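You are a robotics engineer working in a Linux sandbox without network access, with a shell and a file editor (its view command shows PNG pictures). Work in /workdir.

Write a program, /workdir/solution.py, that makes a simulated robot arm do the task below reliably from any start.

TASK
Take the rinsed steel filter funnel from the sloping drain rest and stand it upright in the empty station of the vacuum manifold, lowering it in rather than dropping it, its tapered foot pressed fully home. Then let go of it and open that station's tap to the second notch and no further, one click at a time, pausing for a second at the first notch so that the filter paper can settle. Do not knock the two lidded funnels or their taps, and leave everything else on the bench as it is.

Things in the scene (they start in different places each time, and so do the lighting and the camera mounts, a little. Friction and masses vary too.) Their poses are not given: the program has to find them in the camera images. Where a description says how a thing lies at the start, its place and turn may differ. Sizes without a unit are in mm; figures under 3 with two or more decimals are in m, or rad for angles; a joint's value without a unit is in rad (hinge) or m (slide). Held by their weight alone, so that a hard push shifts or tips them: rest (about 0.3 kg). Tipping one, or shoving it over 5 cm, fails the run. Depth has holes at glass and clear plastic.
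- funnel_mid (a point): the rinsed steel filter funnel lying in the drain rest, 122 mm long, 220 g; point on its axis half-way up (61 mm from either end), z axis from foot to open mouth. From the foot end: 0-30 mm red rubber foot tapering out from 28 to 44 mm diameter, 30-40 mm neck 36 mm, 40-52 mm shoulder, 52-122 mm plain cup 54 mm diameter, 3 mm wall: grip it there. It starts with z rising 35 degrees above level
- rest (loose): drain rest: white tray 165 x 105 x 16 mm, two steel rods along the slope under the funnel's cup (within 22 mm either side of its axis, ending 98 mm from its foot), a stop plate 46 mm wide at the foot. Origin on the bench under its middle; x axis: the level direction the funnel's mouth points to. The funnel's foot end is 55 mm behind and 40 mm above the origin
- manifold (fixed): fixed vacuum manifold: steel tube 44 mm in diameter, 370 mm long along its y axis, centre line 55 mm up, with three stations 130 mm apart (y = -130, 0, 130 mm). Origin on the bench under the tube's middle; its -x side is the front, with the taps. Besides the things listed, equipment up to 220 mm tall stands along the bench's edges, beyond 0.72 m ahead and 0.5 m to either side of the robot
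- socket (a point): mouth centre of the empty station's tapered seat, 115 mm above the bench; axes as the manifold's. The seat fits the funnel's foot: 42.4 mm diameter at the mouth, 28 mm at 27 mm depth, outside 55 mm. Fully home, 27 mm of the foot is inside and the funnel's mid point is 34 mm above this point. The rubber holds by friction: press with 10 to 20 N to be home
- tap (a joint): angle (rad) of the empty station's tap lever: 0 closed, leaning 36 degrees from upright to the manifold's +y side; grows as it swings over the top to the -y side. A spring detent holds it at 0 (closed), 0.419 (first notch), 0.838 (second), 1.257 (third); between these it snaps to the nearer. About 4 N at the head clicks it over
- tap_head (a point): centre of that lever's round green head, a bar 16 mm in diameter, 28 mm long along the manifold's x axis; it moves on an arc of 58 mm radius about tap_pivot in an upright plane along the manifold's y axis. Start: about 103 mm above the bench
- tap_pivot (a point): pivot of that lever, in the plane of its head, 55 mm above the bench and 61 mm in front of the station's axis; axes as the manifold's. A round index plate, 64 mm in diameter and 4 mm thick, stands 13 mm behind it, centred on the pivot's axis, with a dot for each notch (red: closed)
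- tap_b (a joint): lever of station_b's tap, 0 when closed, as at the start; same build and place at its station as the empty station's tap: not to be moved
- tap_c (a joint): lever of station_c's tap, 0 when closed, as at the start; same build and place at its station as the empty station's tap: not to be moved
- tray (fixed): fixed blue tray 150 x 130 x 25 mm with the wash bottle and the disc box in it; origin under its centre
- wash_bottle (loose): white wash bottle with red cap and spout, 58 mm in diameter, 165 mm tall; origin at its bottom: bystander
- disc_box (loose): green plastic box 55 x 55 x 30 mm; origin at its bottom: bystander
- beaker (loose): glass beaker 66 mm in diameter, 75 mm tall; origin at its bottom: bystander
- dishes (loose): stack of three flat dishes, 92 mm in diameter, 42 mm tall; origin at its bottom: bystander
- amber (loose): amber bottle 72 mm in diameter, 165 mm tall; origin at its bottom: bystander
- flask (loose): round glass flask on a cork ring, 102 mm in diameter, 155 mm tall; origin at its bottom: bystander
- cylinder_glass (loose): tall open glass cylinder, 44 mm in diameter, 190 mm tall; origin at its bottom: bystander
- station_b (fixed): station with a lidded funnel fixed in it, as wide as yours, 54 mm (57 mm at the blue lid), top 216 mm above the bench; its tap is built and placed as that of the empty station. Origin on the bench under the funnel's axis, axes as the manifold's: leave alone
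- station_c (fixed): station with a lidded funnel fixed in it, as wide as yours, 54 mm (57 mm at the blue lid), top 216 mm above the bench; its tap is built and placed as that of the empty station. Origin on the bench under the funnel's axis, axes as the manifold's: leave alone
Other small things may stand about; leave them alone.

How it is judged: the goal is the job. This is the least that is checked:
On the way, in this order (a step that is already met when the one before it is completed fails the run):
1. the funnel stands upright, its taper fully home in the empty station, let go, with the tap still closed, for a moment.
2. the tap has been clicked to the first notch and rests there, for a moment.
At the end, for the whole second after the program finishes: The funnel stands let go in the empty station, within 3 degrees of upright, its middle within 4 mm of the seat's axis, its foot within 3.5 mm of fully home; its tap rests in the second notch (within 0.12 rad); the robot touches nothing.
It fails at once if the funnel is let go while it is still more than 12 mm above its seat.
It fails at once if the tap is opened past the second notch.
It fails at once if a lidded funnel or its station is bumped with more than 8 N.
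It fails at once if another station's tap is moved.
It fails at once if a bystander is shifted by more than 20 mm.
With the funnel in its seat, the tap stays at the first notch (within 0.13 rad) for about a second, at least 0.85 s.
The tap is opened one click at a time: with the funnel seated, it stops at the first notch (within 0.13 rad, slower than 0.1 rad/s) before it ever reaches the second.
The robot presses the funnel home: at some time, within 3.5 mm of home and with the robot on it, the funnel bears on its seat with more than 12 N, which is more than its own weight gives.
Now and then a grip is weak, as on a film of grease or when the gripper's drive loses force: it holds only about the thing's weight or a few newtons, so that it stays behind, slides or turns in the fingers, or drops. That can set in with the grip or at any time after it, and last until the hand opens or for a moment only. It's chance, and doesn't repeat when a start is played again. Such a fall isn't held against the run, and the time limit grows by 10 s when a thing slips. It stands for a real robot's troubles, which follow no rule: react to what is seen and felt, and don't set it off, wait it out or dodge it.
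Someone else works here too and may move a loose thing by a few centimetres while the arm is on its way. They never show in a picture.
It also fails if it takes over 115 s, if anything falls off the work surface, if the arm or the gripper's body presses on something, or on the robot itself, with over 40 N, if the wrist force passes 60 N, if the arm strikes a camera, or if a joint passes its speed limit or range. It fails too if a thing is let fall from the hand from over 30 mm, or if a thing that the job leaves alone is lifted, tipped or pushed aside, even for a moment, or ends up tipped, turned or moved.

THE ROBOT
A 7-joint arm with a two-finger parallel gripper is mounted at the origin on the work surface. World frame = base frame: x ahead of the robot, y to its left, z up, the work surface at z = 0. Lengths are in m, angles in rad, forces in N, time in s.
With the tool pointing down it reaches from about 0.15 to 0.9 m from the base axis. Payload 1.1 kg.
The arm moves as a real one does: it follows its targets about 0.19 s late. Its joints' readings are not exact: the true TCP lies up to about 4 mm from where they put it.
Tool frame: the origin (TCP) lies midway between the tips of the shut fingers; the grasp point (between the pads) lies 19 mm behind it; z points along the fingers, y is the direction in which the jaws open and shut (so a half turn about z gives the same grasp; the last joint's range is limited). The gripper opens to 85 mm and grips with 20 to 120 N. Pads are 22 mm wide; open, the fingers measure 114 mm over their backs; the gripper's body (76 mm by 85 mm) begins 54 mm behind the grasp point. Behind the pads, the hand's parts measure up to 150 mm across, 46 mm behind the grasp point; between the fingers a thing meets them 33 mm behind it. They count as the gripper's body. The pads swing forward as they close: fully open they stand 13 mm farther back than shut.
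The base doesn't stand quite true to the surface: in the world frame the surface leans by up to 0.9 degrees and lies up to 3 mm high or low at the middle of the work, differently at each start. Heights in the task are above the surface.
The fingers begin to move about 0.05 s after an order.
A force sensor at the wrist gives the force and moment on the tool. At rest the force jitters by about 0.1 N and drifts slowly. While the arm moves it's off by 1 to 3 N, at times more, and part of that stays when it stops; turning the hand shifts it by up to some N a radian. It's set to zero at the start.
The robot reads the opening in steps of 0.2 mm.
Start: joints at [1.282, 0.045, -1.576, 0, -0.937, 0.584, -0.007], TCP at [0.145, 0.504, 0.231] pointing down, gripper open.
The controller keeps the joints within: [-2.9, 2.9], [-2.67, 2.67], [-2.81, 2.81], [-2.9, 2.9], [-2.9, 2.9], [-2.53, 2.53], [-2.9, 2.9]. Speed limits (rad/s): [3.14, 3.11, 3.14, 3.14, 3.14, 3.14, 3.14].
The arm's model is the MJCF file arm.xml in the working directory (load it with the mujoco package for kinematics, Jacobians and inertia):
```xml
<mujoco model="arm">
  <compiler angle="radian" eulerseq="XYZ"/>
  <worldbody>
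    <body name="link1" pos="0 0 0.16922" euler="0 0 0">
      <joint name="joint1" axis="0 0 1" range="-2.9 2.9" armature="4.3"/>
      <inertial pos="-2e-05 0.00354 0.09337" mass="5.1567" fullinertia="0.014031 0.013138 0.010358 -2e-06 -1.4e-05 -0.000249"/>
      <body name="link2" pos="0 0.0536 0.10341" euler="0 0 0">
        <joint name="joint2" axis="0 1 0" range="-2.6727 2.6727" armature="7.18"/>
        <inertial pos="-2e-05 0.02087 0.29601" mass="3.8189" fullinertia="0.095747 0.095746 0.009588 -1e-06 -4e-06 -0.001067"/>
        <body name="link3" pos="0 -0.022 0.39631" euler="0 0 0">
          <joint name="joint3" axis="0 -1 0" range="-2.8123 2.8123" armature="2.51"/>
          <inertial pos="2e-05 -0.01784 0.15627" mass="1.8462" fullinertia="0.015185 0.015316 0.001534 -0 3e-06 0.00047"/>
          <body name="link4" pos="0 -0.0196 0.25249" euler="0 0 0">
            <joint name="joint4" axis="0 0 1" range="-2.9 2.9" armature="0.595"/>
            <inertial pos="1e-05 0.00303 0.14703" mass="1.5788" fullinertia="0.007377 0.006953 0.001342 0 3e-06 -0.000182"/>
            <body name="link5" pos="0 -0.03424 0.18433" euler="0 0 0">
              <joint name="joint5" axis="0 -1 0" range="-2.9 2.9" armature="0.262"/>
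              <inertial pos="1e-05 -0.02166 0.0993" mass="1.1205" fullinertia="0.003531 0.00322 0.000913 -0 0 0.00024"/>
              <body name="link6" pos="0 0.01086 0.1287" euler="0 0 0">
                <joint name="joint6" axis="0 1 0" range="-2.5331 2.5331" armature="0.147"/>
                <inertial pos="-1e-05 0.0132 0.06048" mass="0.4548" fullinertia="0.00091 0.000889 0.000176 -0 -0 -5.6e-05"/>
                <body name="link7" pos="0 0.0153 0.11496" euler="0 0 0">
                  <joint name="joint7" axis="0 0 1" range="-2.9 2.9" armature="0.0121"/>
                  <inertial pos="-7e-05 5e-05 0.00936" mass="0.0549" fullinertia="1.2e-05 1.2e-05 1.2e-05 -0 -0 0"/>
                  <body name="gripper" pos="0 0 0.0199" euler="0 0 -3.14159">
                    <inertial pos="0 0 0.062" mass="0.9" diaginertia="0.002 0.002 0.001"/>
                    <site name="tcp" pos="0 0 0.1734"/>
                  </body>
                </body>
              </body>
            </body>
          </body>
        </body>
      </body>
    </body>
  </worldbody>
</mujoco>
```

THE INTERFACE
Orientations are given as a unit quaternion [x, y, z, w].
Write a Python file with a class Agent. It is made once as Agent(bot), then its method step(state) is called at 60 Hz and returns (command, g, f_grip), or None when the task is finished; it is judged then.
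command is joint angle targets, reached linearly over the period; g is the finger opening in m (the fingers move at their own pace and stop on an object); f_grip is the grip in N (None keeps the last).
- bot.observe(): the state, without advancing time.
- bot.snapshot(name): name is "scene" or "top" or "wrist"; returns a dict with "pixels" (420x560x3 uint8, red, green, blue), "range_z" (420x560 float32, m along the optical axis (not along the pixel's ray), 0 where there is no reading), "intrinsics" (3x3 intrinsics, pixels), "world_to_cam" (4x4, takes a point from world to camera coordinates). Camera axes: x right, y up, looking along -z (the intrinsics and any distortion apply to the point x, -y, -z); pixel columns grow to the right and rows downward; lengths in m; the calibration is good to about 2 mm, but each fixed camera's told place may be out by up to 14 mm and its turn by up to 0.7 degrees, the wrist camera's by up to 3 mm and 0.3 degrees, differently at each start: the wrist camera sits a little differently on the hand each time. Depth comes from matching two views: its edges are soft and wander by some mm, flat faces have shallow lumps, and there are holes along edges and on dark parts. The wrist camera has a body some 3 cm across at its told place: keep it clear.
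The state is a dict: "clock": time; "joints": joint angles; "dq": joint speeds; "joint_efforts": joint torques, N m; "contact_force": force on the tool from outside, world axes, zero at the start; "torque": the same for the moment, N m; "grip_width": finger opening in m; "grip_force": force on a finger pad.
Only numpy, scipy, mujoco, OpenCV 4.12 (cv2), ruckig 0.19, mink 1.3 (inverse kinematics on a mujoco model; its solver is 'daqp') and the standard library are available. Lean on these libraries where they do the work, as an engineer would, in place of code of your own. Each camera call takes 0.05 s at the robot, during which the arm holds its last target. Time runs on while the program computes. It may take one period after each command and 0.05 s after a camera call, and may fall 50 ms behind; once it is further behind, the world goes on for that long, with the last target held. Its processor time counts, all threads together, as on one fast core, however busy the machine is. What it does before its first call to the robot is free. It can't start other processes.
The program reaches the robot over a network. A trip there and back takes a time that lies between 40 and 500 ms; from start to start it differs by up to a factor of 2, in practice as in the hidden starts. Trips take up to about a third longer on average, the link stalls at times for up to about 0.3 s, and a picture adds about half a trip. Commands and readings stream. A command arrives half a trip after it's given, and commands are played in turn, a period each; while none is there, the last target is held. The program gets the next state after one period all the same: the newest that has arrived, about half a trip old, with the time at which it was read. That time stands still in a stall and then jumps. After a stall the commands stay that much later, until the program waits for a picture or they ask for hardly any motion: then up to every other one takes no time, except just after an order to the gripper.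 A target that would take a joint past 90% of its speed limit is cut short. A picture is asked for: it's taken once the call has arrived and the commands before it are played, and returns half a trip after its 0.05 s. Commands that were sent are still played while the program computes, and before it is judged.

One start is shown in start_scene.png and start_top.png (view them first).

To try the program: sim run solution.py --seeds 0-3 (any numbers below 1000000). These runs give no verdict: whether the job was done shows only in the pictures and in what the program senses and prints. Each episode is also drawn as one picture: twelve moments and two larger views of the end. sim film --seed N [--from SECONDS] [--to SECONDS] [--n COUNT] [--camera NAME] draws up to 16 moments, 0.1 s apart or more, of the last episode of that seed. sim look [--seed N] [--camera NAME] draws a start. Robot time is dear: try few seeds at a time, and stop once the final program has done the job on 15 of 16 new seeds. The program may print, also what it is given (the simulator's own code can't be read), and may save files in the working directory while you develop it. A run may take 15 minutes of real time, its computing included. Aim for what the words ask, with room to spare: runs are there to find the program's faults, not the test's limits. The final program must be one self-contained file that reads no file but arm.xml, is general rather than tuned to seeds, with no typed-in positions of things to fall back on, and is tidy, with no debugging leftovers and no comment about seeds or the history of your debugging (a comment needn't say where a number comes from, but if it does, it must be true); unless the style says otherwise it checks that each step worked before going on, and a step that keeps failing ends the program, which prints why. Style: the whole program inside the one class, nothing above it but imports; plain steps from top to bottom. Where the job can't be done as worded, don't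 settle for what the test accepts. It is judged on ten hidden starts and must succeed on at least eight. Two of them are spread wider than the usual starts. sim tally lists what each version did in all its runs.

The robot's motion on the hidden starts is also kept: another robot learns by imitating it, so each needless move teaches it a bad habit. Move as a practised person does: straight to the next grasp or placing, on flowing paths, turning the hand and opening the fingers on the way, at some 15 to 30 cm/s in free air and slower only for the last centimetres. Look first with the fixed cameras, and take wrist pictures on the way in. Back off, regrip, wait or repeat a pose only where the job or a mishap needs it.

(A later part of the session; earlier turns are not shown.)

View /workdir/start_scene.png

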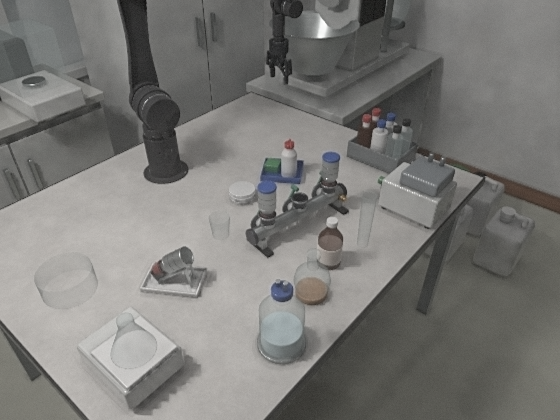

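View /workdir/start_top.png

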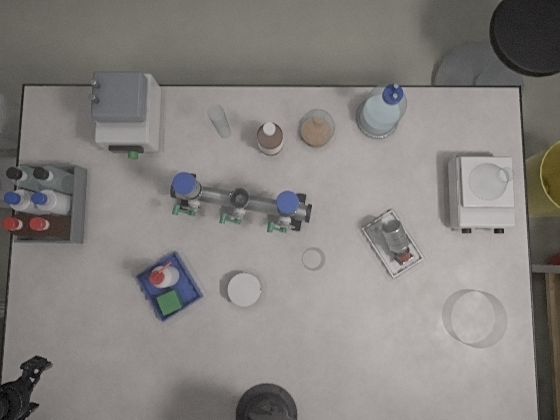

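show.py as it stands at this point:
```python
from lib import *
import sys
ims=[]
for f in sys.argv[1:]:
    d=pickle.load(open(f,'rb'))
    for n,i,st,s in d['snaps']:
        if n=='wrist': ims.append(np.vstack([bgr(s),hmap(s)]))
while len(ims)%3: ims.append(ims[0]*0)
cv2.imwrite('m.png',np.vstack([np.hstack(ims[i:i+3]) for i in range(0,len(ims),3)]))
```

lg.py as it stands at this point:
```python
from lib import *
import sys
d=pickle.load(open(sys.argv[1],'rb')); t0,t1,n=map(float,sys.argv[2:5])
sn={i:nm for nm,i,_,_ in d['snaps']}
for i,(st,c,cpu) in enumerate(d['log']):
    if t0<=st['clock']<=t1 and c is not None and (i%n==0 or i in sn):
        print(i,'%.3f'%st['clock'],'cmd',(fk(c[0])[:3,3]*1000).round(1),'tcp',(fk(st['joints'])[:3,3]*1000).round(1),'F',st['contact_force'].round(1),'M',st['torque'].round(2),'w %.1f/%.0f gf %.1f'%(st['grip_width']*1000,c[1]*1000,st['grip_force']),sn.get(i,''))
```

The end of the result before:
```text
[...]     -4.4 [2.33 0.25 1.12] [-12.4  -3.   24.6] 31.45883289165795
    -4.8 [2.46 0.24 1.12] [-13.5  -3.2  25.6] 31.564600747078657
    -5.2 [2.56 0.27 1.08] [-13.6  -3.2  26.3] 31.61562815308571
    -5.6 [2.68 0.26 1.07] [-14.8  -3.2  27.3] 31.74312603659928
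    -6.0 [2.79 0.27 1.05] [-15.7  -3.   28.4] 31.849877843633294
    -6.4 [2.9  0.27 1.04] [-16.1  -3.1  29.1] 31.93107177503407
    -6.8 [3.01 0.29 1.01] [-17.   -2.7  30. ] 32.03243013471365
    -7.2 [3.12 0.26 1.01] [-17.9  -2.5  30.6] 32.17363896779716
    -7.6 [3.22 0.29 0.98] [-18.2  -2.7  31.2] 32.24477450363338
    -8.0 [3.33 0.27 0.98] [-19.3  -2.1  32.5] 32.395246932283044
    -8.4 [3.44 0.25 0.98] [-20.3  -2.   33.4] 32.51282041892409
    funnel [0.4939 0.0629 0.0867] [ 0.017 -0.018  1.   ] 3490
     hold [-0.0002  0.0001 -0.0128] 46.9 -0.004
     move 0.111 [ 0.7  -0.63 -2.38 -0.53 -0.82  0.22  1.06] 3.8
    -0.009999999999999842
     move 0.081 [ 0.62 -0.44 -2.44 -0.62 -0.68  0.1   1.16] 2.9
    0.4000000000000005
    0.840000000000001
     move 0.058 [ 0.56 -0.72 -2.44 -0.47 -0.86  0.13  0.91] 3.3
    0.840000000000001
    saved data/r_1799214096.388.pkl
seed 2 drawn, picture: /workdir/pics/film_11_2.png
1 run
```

```bash
cd /workdir; python show.py data/r_*; python lg.py data/r_* 39.5 50 8 | cut -c1-150;  python lg.py data/r_* 3.5 6 6
```

View /workdir/m.png

```text
2200 39.525 cmd [497.7  60.3 166.5] tcp [500.5  58.2 164.9] F [-2.5 -1.  -0.4] M [ 0.07  0.44 -0.03] w 85.1/85 gf 0.0 
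2208 39.658 cmd [483.2  63.3 170.1] tcp [500.5  58.6 164.5] F [-2.2 -1.1 -0.5] M [ 0.07  0.44 -0.03] w 85.1/85 gf 0.0 
2216 39.767 cmd [458.   71.  175.2] tcp [500.6  58.7 164.4] F [-2.2 -0.9 -0.5] M [ 0.07  0.43 -0.01] w 85.1/85 gf 0.0 
2224 39.925 cmd [431.   84.9 177.7] tcp [498.2  59.9 163.8] F [-2.2 -0.9 -0.4] M [ 0.09  0.41 -0.02] w 85.1/85 gf 0.0 
2232 40.050 cmd [414.5 100.5 175.4] tcp [487.9  62.5 166.9] F [-3.  -1.7  0. ] M [ 0.06  0.42 -0.03] w 85.1/85 gf 0.0 
2240 40.158 cmd [409.  109.2 172.9] tcp [471.6  66.5 170.7] F [-2.4 -2.1 -0.9] M [ 0.06  0.45 -0.04] w 85.1/85 gf 0.0 
2248 40.300 cmd [408.4 110.3 172.5] tcp [444.   76.2 171.3] F [-3.2 -0.1 -1.8] M [ 0.05  0.46 -0.05] w 85.1/85 gf 0.0 
2249 40.317 cmd [408.4 110.3 172.5] tcp [441.   78.  171.4] F [-3.1 -0.5 -1.7] M [ 0.06  0.43 -0.04] w 85.1/26 gf 0.0 wrist
2256 40.850 cmd [409.1 110.2 170.7] tcp [408.5 109.3 171.9] F [-2.3 -0.8 -0.4] M [ 0.08  0.35 -0.02] w 85.1/26 gf 0.0 
2264 40.983 cmd [413.3 109.5 160.1] tcp [408.5 109.7 172.2] F [-2.2 -0.7 -0.2] M [ 0.08  0.36 -0.02] w 85.1/26 gf 0.0 
2272 41.117 cmd [419.1 108.6 145.3] tcp [408.4 110.  172.4] F [-2.3 -0.8 -0.5] M [ 0.07  0.35 -0.01] w 78.4/26 gf 0.0 
2280 41.267 cmd [425.  107.7 130.4] tcp [408.2 109.8 171.2] F [-2.3 -1.3  0.5] M [ 0.06  0.35 -0.03] w 57.3/26 gf 0.0 
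2288 41.383 cmd [430.8 106.8 115.6] tcp [411.2 112.2 167.1] F [-2.7 -0.4  0.2] M [0.1  0.33 0.  ] w 39.5/26 gf 0.0 
2296 41.533 cmd [436.1 106.  102.3] tcp [417.1 110.3 151.9] F [-1.8 -2.2 -0. ] M [ 0.06  0.35 -0.02] w 25.9/26 gf 0.0 
2304 41.667 cmd [437.9 105.8  97.6] tcp [422.4 108.3 136.6] F [-2.7 -1.2 -0.3] M [ 0.06  0.36 -0.02] w 25.9/26 gf 0.0 
2309 41.750 cmd [437.9 105.7  97.5] tcp [426.  107.6 127.7] F [-2.8 -0.1 -0.3] M [ 0.07  0.36 -0.03] w 25.9/26 gf 0.0 wrist
2312 42.208 cmd [437.9 105.5  97.6] tcp [437.6 105.7  98.1] F [-2.1 -1.  -0.3] M [ 0.07  0.35 -0.02] w 25.9/26 gf 0.0 
2320 42.350 cmd [437.3 101.9  99.6] tcp [438.1 106.1  98.2] F [-2.3 -0.9 -0. ] M [ 0.07  0.35 -0.03] w 25.9/26 gf 0.0 
2328 42.450 cmd [436.5  97.2 101.9] tcp [438.1 106.   98. ] F [-2.4 -0.7  0.3] M [ 0.07  0.37 -0.01] w 25.9/26 gf 0.0 
2336 42.617 cmd [435.6  92.3 103.9] tcp [438.2 105.5  97.9] F [-2.6 -1.  -0.4] M [ 0.07  0.37 -0.02] w 25.9/26 gf 0.0 
2344 42.742 cmd [434.8  87.4 105.7] tcp [438.2 102.2  98.6] F [-2.8 -0.3 -0.3] M [ 0.07  0.37 -0.03] w 25.9/26 gf 0.0 
2352 42.833 cmd [433.9  82.8 107.2] tcp [437.6  99.9 100.2] F [-0.5  1.1 -1.8] M [0.36 0.22 0.2 ] w 25.9/26 gf 1.0 
2360 43.017 cmd [433.8  82.  107.5] tcp [436.8  94.5 104.1] F [-1.2  3.2 -0.3] M [0.76 0.22 0.47] w 25.9/26 gf 2.3 
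2368 43.158 cmd [433.8  82.  107.5] tcp [435.6  88.5 106.3] F [-2.4 -0.9  1.4] M [ 0.07  0.32 -0.  ] w 25.9/26 gf 0.0 
2376 43.292 cmd [433.8  82.  107.5] tcp [433.4  82.7 106. ] F [-2.6 -1.1 -0.3] M [ 0.05  0.37 -0.03] w 25.9/26 gf 0.0 
2377 43.308 cmd [433.8  82.  107.5] tcp [433.4  82.4 106.1] F [-2.5 -1.  -0.4] M [ 0.06  0.36 -0.03] w 25.9/26 gf 0.0 wrist
2384 43.775 cmd [433.8  82.  107.5] tcp [433.5  81.8 107.1] F [-2.2 -0.5 -0.2] M [ 0.07  0.37 -0.03] w 25.9/26 gf 0.0 
2392 43.800 cmd [433.8  82.  107.5] tcp [433.5  81.8 107.1] F [-2.2 -0.5 -0.3] M [ 0.07  0.37 -0.02] w 25.9/26 gf 0.0 
2400 43.983 cmd [433.8  82.  107.5] tcp [433.6  81.8 107.2] F [-2.2 -0.6 -0.1] M [ 0.06  0.36 -0.02] w 25.9/26 gf 0.0 
2408 44.175 cmd [433.8  82.  107.5] tcp [433.6  81.8 107.2] F [-2.2 -0.6 -0.4] M [ 0.07  0.37 -0.01] w 25.9/26 gf 0.0 
2416 44.308 cmd [433.8  82.  107.5] tcp [433.6  81.8 107.2] F [-2.3 -0.7 -0.2] M [ 0.08  0.36 -0.02] w 25.9/26 gf 0.0 
2424 44.433 cmd [433.8  82.  107.5] tcp [433.6  81.8 107.2] F [-2.3 -0.7 -0.4] M [ 0.07  0.36 -0.03] w 25.9/26 gf 0.0 
2432 44.567 cmd [433.5  80.2 107.6] tcp [433.6  81.8 107.2] F [-2.1 -0.6 -0.3] M [ 0.07  0.36 -0.03] w 25.9/26 gf 0.0 
2440 44.683 cmd [432.6  75.  107.7] tcp [433.6  81.8 107.2] F [-2.  -0.8 -0.3] M [ 0.06  0.37 -0.02] w 25.9/26 gf 0.0 
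2448 44.783 cmd [431.7  69.8 107.5] tcp [433.6  81.8 107.2] F [-2.1 -0.8 -0.3] M [ 0.07  0.37 -0.02] w 25.9/26 gf 0.0 
2456 44.967 cmd [430.8  64.5 107.1] tcp [433.8  80.6 107.9] F [-2.7 -1.  -0.6] M [ 0.07  0.37 -0.02] w 25.9/26 gf 0.0 
2464 45.108 cmd [429.9  59.5 106.6] tcp [434.  78. 109.] F [-4.2  2.7  0.7] M [0.52 0.53 0.29] w 25.9/26 gf 1.3 
2472 45.242 cmd [429.7  58.3 106.4] tcp [433.9  74.6 109.5] F [-6.3  4.8  3.8] M [0.96 0.4  0.6 ] w 25.9/26 gf 2.7 
2480 45.383 cmd [429.7  58.3 106.4] tcp [433.4  69.1 109.7] F [-2.7  2.6  2.5] M [0.56 0.05 0.33] w 25.9/26 gf 1.6 
2488 45.492 cmd [429.7  58.3 106.4] tcp [430.5  61.9 107.5] F [-3.2 -1.3 -1.3] M [ 0.05  0.4  -0.05] w 25.9/26 gf 0.0 
2490 45.492 cmd [429.7  58.3 106.4] tcp [430.5  61.9 107.5] F [-3.2 -1.3 -1.3] M [ 0.05  0.4  -0.05] w 25.9/26 gf 0.0 wrist
2496 46.083 cmd [429.7  58.3 106.4] tcp [429.6  58.3 106.4] F [-2.2 -0.8 -0.3] M [ 0.07  0.35 -0.02] w 25.9/26 gf 0.0 
2504 46.225 cmd [429.7  58.3 106.4] tcp [429.6  58.3 106.4] F [-2.1 -0.4 -0.4] M [ 0.06  0.37 -0.  ] w 25.9/26 gf 0.0 
2512 46.358 cmd [429.7  58.3 106.4] tcp [429.6  58.3 106.4] F [-2.2 -0.8 -0.5] M [ 0.07  0.37 -0.03] w 25.9/26 gf 0.0 
2520 46.483 cmd [429.7  58.3 106.4] tcp [429.6  58.2 106.4] F [-2.3 -0.7 -0.5] M [ 0.07  0.37 -0.03] w 25.9/26 gf 0.0 
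2528 46.608 cmd [429.7  58.3 106.4] tcp [429.6  58.2 106.4] F [-2.3 -0.8 -0.3] M [ 0.07  0.36 -0.02] w 25.9/26 gf 0.0 
2536 46.750 cmd [429.7  58.3 106.4] tcp [429.6  58.2 106.4] F [-2.2 -0.8 -0.1] M [ 0.07  0.36 -0.01] w 25.9/26 gf 0.0 
2544 46.842 cmd [429.   58.4 107.6] tcp [429.6  58.2 106.4] F [-2.2 -0.7 -0.3] M [ 0.07  0.37 -0.02] w 25.9/26 gf 0.0 
2552 47.025 cmd [423.6  59.2 116.6] tcp [429.6  58.2 106.4] F [-2.3 -0.5 -0.5] M [ 0.07  0.37 -0.02] w 25.9/26 gf 0.0 
2560 47.150 cmd [413.6  60.8 133.7] tcp [429.6  58.2 106.4] F [-2.2 -0.7 -0.4] M [ 0.07  0.36 -0.02] w 25.9/26 gf 0.0 
2568 47.267 cmd [404.2  62.3 149.5] tcp [429.1  58.  107.1] F [-2.4 -1.1 -0.9] M [ 0.08  0.37 -0.03] w 25.9/26 gf 0.0 
2576 47.392 cmd [400.4  63.  156. ] tcp [424.7  57.2 111.3] F [-2.2 -1.1 -1.1] M [ 0.06  0.37 -0.01] w 25.9/26 gf 0.0 
156 3.892 cmd [614.4 220.6 170.7] tcp [613.4 221.  171.9] F [-1.9 -0.7  0.3] M [-0.01 -0.12 -0.02] w 85.1/85 gf 0.0 
162 4.008 cmd [613.1 220.2 168.4] tcp [614.  221.  171.6] F [-1.4 -0.8  0.2] M [-0.01 -0.13 -0.03] w 85.1/85 gf 0.0 
168 4.108 cmd [609.1 219.  160.3] tcp [614.2 220.9 171.3] F [-1.9 -0.7  0.3] M [-0.   -0.11 -0.03] w 85.1/85 gf 0.0 
174 4.208 cmd [604.  217.7 147.3] tcp [614.3 220.7 171.1] F [-1.9 -0.8  0.4] M [-0.01 -0.12 -0.03] w 85.1/85 gf 0.0 
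180 4.308 cmd [599.4 216.8 133.1] tcp [614.7 220.8 170.9] F [-1.8 -1.   0.3] M [-0.02 -0.09 -0.01] w 85.1/85 gf 0.0 
186 4.408 cmd [595.5 216.4 118.6] tcp [615.8 221.1 169.2] F [-2.  -0.9  1. ] M [-0.01 -0.12 -0.03] w 85.1/85 gf 0.0 
192 4.517 cmd [592.2 216.2 104. ] tcp [612.4 220.  159.2] F [-2.6 -0.6  1.7] M [-0.   -0.14 -0.03] w 85.1/85 gf 0.0 
198 4.583 cmd [589.7 216.3  91.7] tcp [608.1 218.8 150.7] F [-2.1 -0.9  0.1] M [-0.01 -0.11 -0.03] w 85.1/85 gf 0.0 
204 4.667 cmd [588.6 216.3  85.5] tcp [603.4 217.4 140.6] F [-1.4 -0.7  1. ] M [-0.   -0.11 -0.03] w 85.1/85 gf 0.0 
210 4.733 cmd [588.4 216.3  84.4] tcp [600.7 216.6 133.1] F [-0.9 -1.3  1.2] M [-0.   -0.1  -0.03] w 85.1/85 gf 0.0 
216 4.900 cmd [588.4 216.3  84.4] tcp [594.7 215.7 111.7] F [-1.8 -1.2  0. ] M [-0.01 -0.13 -0.03] w 85.1/0 gf 0.0 
222 5.000 cmd [588.4 216.3  84.4] tcp [590.3 215.6  98.8] F [-2.6 -1.2 -2.5] M [-0.   -0.13 -0.03] w 85.1/0 gf 0.0 
228 5.108 cmd [588.4 216.3  84.4] tcp [588.4 216.   92.2] F [-1.7 -1.7 -0.8] M [-0.   -0.11 -0.02] w 85.1/0 gf 0.0 
234 5.217 cmd [588.4 216.3  84.4] tcp [588.8 216.7  88.6] F [-1.8 -1.  -0.6] M [-0.02 -0.13 -0.04] w 85.1/0 gf 0.0 
240 5.317 cmd [588.4 216.3  84.4] tcp [588.3 216.8  86.1] F [-1.6 -0.7 -0.5] M [-0.   -0.13 -0.03] w 74.0/0 gf 0.0 
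246 5.392 cmd [588.4 216.3  84.4] tcp [588.2 216.9  85.3] F [-2.  -0.6 -0. ] M [ 0.01 -0.12 -0.04] w 63.5/0 gf 0.0 
252 5.492 cmd [588.4 216.3  84.5] tcp [588.5 216.7  85.1] F [-1.2 -0.6 14.3] M [ 0.07  0.21 -0.02] w 53.9/0 gf 26.8 
258 5.575 cmd [588.4 216.3  87.2] tcp [588.5 216.7  85.1] F [-2.5 -1.1 11.3] M [ 0.01  0.3  -0.03] w 53.9/0 gf 26.4 
264 5.708 cmd [588.  216.2  96.3] tcp [588.5 216.7  85.1] F [-2.3 -1.2 11.6] M [-0.01  0.32 -0.01] w 53.9/0 gf 26.4 
270 5.817 cmd [586.1 215.5 112.2] tcp [588.5 216.7  85.1] F [-2.3 -1.1 11.4] M [-0.02  0.31 -0.01] w 53.9/0 gf 26.4 
276 5.917 cmd [580.7 213.5 134.5] tcp [588.5 216.7  85.1] F [-2.4 -1.1 11.5] M [-0.03  0.3  -0.02] w 53.9/0 gf 26.4
```

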